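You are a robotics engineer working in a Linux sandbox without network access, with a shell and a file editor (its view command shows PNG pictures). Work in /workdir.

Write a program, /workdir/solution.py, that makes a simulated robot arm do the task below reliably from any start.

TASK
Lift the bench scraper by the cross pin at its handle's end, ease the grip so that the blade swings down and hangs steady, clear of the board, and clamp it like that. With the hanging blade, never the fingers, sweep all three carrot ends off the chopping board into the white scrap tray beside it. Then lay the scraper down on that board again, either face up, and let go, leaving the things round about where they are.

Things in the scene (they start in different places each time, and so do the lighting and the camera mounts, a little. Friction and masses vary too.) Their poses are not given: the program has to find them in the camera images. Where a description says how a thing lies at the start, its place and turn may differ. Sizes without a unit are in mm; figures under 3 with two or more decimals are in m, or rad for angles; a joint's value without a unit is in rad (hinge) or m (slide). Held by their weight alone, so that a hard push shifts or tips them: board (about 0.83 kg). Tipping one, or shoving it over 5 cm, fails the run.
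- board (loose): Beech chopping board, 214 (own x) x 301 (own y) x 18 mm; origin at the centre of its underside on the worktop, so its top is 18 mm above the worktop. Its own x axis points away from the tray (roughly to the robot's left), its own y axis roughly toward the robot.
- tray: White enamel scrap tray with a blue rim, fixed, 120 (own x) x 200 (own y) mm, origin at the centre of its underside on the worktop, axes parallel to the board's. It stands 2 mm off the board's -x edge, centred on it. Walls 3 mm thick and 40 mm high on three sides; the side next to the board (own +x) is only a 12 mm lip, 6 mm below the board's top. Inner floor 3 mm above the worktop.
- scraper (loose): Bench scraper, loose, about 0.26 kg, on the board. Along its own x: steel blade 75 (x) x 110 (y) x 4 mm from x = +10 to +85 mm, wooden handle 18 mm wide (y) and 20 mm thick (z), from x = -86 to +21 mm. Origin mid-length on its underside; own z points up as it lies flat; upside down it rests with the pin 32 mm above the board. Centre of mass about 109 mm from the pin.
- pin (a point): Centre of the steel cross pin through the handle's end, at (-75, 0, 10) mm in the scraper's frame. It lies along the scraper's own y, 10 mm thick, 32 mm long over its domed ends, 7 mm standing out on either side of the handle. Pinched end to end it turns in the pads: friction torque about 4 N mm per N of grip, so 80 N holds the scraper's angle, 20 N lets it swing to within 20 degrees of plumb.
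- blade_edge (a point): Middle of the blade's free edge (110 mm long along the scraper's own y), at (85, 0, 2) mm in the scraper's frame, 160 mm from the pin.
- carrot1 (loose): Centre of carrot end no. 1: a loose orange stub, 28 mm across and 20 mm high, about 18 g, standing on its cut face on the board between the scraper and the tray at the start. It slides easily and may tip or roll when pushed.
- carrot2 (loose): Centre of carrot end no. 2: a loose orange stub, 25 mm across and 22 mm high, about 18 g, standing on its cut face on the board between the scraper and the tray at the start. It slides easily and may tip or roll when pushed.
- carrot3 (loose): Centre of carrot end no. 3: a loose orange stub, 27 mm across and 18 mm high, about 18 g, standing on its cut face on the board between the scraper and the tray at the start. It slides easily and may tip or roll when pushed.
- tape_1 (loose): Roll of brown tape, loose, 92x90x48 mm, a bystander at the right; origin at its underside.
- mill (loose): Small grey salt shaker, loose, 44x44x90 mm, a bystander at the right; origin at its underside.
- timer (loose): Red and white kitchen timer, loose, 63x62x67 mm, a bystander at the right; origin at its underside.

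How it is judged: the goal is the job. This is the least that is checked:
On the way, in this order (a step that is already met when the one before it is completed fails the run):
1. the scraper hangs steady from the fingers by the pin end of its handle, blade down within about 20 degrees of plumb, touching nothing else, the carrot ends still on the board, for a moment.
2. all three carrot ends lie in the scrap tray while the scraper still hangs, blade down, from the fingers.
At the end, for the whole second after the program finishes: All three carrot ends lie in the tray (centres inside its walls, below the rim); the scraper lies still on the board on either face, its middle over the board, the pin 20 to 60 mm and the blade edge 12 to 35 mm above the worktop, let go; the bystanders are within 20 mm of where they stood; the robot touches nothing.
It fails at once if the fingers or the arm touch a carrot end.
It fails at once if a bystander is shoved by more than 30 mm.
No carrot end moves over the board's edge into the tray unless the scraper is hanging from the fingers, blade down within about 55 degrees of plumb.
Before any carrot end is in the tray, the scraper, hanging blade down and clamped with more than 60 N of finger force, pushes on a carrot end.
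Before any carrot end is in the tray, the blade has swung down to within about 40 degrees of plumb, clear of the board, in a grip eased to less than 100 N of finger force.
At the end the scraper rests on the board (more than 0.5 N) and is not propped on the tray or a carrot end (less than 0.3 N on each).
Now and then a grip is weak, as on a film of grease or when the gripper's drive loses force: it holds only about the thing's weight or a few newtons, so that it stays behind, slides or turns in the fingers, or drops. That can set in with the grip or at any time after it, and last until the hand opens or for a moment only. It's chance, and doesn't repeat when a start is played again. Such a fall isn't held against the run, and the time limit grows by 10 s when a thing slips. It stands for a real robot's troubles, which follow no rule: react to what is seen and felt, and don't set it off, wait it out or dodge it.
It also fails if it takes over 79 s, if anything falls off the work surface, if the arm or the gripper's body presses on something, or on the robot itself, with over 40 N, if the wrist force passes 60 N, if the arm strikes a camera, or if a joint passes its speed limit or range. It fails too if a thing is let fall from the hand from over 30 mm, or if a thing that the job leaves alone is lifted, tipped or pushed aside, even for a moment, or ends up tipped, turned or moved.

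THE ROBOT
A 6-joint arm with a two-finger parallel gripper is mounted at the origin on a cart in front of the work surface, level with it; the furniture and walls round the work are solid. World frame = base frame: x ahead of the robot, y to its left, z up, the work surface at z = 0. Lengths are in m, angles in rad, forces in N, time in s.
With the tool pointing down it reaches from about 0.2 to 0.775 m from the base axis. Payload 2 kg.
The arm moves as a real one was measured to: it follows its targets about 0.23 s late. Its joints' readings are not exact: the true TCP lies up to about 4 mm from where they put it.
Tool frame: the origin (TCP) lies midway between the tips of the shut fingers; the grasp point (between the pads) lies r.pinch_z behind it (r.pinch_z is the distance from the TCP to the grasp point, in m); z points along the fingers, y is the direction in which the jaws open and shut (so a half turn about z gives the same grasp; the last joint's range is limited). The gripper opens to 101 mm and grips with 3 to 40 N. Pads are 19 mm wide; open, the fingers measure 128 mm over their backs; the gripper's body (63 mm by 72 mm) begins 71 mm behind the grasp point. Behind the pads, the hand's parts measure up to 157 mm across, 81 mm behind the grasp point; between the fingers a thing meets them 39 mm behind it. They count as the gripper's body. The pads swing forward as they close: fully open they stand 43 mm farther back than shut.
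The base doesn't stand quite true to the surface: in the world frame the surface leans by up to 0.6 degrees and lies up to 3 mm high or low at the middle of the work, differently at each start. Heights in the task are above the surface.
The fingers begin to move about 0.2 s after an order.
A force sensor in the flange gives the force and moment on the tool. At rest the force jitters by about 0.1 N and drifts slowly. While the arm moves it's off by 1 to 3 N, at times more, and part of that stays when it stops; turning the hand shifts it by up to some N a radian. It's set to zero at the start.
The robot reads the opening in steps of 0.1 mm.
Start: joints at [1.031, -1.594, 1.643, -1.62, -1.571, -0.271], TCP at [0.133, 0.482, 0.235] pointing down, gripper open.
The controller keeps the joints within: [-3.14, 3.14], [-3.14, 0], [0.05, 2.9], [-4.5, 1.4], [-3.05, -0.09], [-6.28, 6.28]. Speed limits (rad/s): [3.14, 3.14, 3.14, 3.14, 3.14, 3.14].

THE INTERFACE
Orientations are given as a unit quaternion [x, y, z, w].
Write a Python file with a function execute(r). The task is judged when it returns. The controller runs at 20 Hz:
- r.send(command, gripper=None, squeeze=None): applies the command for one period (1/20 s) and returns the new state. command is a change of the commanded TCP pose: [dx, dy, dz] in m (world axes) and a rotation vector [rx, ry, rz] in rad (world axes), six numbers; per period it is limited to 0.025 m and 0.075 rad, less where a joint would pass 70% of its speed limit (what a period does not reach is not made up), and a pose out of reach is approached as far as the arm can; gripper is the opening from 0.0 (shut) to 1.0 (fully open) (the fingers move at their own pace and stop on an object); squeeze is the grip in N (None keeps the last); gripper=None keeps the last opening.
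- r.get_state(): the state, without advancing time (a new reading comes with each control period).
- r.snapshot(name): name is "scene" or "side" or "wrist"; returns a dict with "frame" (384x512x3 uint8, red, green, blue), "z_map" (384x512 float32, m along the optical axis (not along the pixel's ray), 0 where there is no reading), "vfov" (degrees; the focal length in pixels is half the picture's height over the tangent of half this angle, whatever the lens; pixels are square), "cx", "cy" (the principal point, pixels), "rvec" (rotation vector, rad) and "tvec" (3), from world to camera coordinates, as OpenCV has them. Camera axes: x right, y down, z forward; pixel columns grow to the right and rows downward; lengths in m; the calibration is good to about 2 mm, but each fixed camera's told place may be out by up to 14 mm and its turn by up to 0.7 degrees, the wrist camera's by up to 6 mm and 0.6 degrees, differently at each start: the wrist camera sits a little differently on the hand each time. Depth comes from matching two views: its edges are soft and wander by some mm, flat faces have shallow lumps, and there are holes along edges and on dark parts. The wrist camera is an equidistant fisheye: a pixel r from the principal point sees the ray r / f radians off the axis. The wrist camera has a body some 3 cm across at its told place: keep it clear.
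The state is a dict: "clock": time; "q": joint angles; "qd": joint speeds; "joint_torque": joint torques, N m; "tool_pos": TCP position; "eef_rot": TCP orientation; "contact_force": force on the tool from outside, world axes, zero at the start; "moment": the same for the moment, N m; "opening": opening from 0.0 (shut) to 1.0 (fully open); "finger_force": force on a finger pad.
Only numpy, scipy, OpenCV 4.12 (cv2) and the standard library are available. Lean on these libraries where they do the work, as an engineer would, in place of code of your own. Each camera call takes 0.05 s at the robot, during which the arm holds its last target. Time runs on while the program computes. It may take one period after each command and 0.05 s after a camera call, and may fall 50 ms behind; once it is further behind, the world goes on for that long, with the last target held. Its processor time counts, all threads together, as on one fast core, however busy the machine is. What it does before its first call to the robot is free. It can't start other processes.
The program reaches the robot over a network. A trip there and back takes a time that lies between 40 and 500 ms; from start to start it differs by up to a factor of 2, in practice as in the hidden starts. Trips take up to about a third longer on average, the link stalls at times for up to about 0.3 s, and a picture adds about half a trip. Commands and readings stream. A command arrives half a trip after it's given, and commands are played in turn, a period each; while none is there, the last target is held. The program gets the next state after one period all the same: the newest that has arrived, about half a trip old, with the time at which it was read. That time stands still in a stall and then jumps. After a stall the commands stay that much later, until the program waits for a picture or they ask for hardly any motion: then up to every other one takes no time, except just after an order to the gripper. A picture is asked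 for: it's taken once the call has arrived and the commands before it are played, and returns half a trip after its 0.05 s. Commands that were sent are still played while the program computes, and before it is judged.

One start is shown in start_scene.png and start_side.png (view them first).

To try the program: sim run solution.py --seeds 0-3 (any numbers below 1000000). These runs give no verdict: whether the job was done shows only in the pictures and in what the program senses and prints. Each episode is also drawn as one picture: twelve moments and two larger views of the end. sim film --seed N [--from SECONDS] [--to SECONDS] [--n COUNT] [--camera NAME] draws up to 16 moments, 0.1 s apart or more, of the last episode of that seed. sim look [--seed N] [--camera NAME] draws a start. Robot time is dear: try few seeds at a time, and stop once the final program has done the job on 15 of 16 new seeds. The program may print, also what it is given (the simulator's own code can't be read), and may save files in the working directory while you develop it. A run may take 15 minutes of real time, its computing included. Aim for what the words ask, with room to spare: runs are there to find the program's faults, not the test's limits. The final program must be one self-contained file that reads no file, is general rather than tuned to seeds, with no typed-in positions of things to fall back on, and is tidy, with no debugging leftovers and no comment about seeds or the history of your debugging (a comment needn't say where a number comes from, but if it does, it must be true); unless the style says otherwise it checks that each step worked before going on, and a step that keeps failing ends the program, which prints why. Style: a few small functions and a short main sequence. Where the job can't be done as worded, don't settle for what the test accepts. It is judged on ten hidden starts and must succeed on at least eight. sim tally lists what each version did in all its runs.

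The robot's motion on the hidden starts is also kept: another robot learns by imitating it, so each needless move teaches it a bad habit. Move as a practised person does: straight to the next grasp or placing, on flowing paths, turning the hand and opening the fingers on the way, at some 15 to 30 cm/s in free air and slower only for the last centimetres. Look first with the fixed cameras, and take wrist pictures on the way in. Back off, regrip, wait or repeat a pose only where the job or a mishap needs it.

View /workdir/start_scene.png

View /workdir/start_side.png

```bash
cd /workdir; ls -la; sim --help; sim run --help; sim look --help; sim film --help; nproc; python3 -c "import matplotlib; print(matplotlib.__version__)"; python3 --version
```

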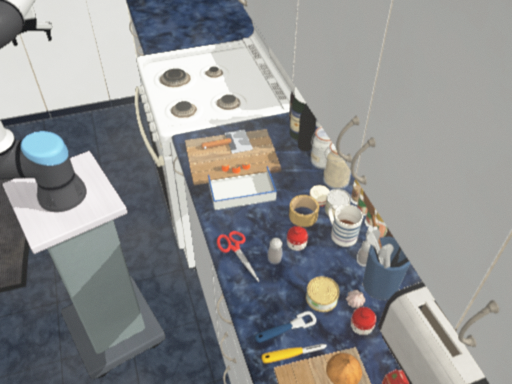

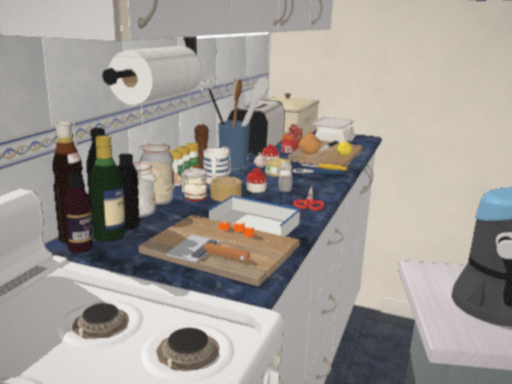

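```text
total 576
drwxr-xr-x  3 agent agent   4096 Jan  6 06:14 .
drwxr-xr-x 23 root  root    4096 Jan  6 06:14 ..
drwxr-xr-x  2 agent agent   4096 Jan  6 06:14 pics
-rw-r--r--  1 agent agent 283263 Jan  1  1970 start_scene.png
-rw-r--r--  1 agent agent 289844 Jan  1  1970 start_side.png
usage: sim [-h] {run,look,film,tally} ...

positional arguments:
  {run,look,film,tally}

options:
  -h, --help            show this help message and exit
usage: sim run [-h] [--seeds SEEDS] [--film] program

positional arguments:
  program

options:
  -h, --help     show this help message and exit
  --seeds SEEDS
  --film
usage: sim look [-h] [--seed SEED] [--camera CAMERA]

options:
  -h, --help       show this help message and exit
  --seed SEED
  --camera CAMERA
usage: sim film [-h] [--seed SEED] [--from START] [--to STOP] [--n N]
                [--camera CAMERA]

options:
  -h, --help       show this help message and exit
  --seed SEED
  --from START
  --to STOP
  --n N
  --camera CAMERA
4
Python 3.13.15
Traceback (most recent call last):
  File "<string>", line 1, in <module>
    import matplotlib; print(matplotlib.__version__)
    ^^^^^^^^^^^^^^^^^
ModuleNotFoundError: No module named 'matplotlib'
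```

```bash
cd /workdir; mkdir -p dev; cat > dev/dump.py <<'E'
import pickle, time, numpy as np
def execute(r):
    s=r.get_state(); print(s, r.pinch_z, [a for a in dir(r) if not a.startswith('_')])
    d={'state':s}
    for n in ('scene','side','wrist'):
        d[n]=r.snapshot(n); print(n,r.get_state()['clock'],{k:v for k,v in d[n].items() if k not in('frame','z_map')})
    pickle.dump(d,open('/workdir/dev/d_%d.pkl'%(time.time()*1000%1e9),'wb'))
E
sim run dev/dump.py --seeds 0-3; ls dev pics; sim look --seed 1; sim look --seed 2 --camera wrist; python3 -c "import cv2,scipy;print(cv2.__version__,scipy.__version__)"
```

```text
seed 0: ran (1.79 s)
  peaks (forces smoothed over 0.04 s; joint_speed as a share of its limit): {'wrist_N': 0.02, 'joint_speed': 0.0}
  printed:
    {'clock': 0.0, 'q': array([ 1.030692, -1.5939  ,  1.6434  , -1.6203  , -1.5708  , -0.271308]), 'qd': array([ 1.04963866e-03, -5.07155567e-04, -1.78256794e-03, -1.23106057e-03,
           -1.55533722e-03,  4.84119069e-05]), 'joint_torque': array([ 4.64922011e-02, -2.13247794e+01, -2.24840384e+01, -2.43525440e+00,
           -1.48457736e-02,  1.90325436e-02]), 'tool_pos': array([0.13277917, 0.48204049, 0.23499387]), 'eef_rot': array([7.95478214e-01, 6.05982187e-01, 2.38650571e-06, 1.02508945e-06]), 'contact_force': array([0., 0., 0.]), 'moment': array([-5.97932999e-05, -8.41310832e-04,  5.08917672e-04]), 'finger_force': 0.0, 'opening': 1.0003174603174603} 0.015 ['Unreachable', 'get_state', 'pinch_z', 'send', 'snapshot']
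    scene 0.125 {'vfov': 41.04379182038279, 'cx': 261.5460438290287, 'cy': 190.87356939416443, 'rvec': array([ 2.25902178, -0.71620128,  0.25274509]), 'tvec': array([-0.61029338,  0.04207164,  1.69094124])}
    side 0.2667 {'vfov': 42.29617882588225, 'cx': 252.66091807251243, 'cy': 192.94966729684222, 'rvec': array([ 0.14470194, -2.51826639,  1.74313524]), 'tvec': array([0.45842748, 0.18517224, 0.95406801])}
    wrist 0.4583 {'vfov': 65.70646984690485, 'cx': 256.65693489101164, 'cy': 190.19552238160006, 'rvec': array([-2.746416  ,  0.37094806,  0.06867947]), 'tvec': array([-0.0153452 ,  0.39193847,  0.59135015])}
seed 1: ran (1.86 s)
  peaks (forces smoothed over 0.04 s; joint_speed as a share of its limit): {'wrist_N': 0.02, 'joint_speed': 0.0}
  printed:
    {'clock': 0.0, 'q': array([ 1.030704, -1.5939  ,  1.6434  , -1.6203  , -1.5708  , -0.271296]), 'qd': array([-3.33474012e-05,  1.90068108e-04, -2.17488424e-04, -7.08454701e-04,
            3.14268846e-03,  1.27684151e-03]), 'joint_torque': array([ -0.17412012, -20.99354371, -22.48359923,  -2.44412585,
             0.03150836,   0.04435915]), 'tool_pos': array([0.13277338, 0.48204208, 0.23499387]), 'eef_rot': array([7.95478214e-01, 6.05982187e-01, 2.38651801e-06, 1.02506081e-06]), 'contact_force': array([0., 0., 0.]), 'moment': array([0.00975127, 0.00650047, 0.00367439]), 'finger_force': 0.0, 'opening': 1.0003174603174603} 0.015 ['Unreachable', 'get_state', 'pinch_z', 'send', 'snapshot']
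    scene 0.1333 {'vfov': 41.04379182038279, 'cx': 261.5460438290287, 'cy': 190.87356939416443, 'rvec': array([ 2.27254079, -0.69226202,  0.27249828]), 'tvec': array([-0.63230646,  0.05135543,  1.66080713])}
    side 0.3333 {'vfov': 42.29617882588225, 'cx': 252.66091807251243, 'cy': 192.94966729684222, 'rvec': array([ 0.13221265, -2.54491323,  1.74331156]), 'tvec': array([0.45872233, 0.18942888, 0.97611476])}
    wrist 0.5167 {'vfov': 65.70646984690485, 'cx': 256.65693489101164, 'cy': 190.19552238160006, 'rvec': array([-2.7464161 ,  0.37094794,  0.06867944]), 'tvec': array([-0.01534196,  0.39193782,  0.59135415])}
seed 2: ran (1.97 s)
  peaks (forces smoothed over 0.04 s; joint_speed as a share of its limit): {'wrist_N': 0.02, 'joint_speed': 0.0}
  printed:
    {'clock': 0.0, 'q': array([ 1.030704, -1.5939  ,  1.6434  , -1.6203  , -1.5708  , -0.271296]), 'qd': array([-0.00055974, -0.00095216,  0.00136841,  0.0008262 ,  0.00137848,
           -0.00129344]), 'joint_torque': array([ 9.88288442e-02, -2.15191325e+01, -2.24801292e+01, -2.43241901e+00,
           -9.07756418e-03, -3.43100692e-02]), 'tool_pos': array([0.13277338, 0.48204208, 0.23499387]), 'eef_rot': array([7.95478214e-01, 6.05982187e-01, 2.38651801e-06, 1.02506081e-06]), 'contact_force': array([0., 0., 0.]), 'moment': array([-0.00014969,  0.00141665,  0.00106828]), 'finger_force': 0.0, 'opening': 1.0003174603174603} 0.015 ['Unreachable', 'get_state', 'pinch_z', 'send', 'snapshot']
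    scene 0.225 {'vfov': 41.04379182038279, 'cx': 261.5460438290287, 'cy': 190.87356939416443, 'rvec': array([ 2.27034111, -0.67854327,  0.27880438]), 'tvec': array([-0.6124012 ,  0.02108478,  1.68406241])}
    side 0.4417 {'vfov': 42.29617882588225, 'cx': 252.66091807251243, 'cy': 192.94966729684222, 'rvec': array([ 0.12350842, -2.5191666 ,  1.71406216]), 'tvec': array([0.49299878, 0.17798149, 0.9606081 ])}
    wrist 0.625 {'vfov': 65.70646984690485, 'cx': 256.65693489101164, 'cy': 190.19552238160006, 'rvec': array([-2.74641584,  0.37094775,  0.0686794 ]), 'tvec': array([-0.01534557,  0.39192863,  0.5913603 ])}
seed 3: ran (1.83 s)
  peaks (forces smoothed over 0.04 s; joint_speed as a share of its limit): {'wrist_N': 0.02, 'joint_speed': 0.0}
  printed:
    {'clock': 0.0, 'q': array([ 1.030704, -1.5939  ,  1.6434  , -1.6203  , -1.5708  , -0.271296]), 'qd': array([-0.00073543,  0.00091481, -0.00020934,  0.00156051, -0.00105336,
           -0.00094513]), 'joint_torque': array([ 2.66906490e-01, -2.16206211e+01, -2.24874587e+01, -2.37774168e+00,
            2.95587657e-02, -6.76206657e-03]), 'tool_pos': array([0.13277338, 0.48204208, 0.23499387]), 'eef_rot': array([7.95478214e-01, 6.05982187e-01, 2.38651801e-06, 1.02506081e-06]), 'contact_force': array([0., 0., 0.]), 'moment': array([-0.00767663,  0.00120237,  0.00585209]), 'finger_force': 0.0, 'opening': 1.0003174603174603} 0.015 ['Unreachable', 'get_state', 'pinch_z', 'send', 'snapshot']
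    scene 0.1333 {'vfov': 41.04379182038279, 'cx': 261.5460438290287, 'cy': 190.87356939416443, 'rvec': array([ 2.28804733, -0.630182  ,  0.3009388 ]), 'tvec': array([-0.60705361,  0.0063347 ,  1.67289679])}
    side 0.3167 {'vfov': 42.29617882588225, 'cx': 252.66091807251243, 'cy': 192.94966729684222, 'rvec': array([ 0.19346566, -2.52476338,  1.74012078]), 'tvec': array([0.46019607, 0.19900485, 0.95903293])}
    wrist 0.4917 {'vfov': 65.70646984690485, 'cx': 256.65693489101164, 'cy': 190.19552238160006, 'rvec': array([-2.74641588,  0.37094841,  0.06867954]), 'tvec': array([-0.01534561,  0.39193637,  0.59135173])}
4 run
dev:
d_216151106.pkl
d_216151216.pkl
d_216151463.pkl
d_216152441.pkl
dump.py

pics:
picture: /workdir/pics/look_1.png
picture: /workdir/pics/look_2.png
4.12.0 1.16.1
```

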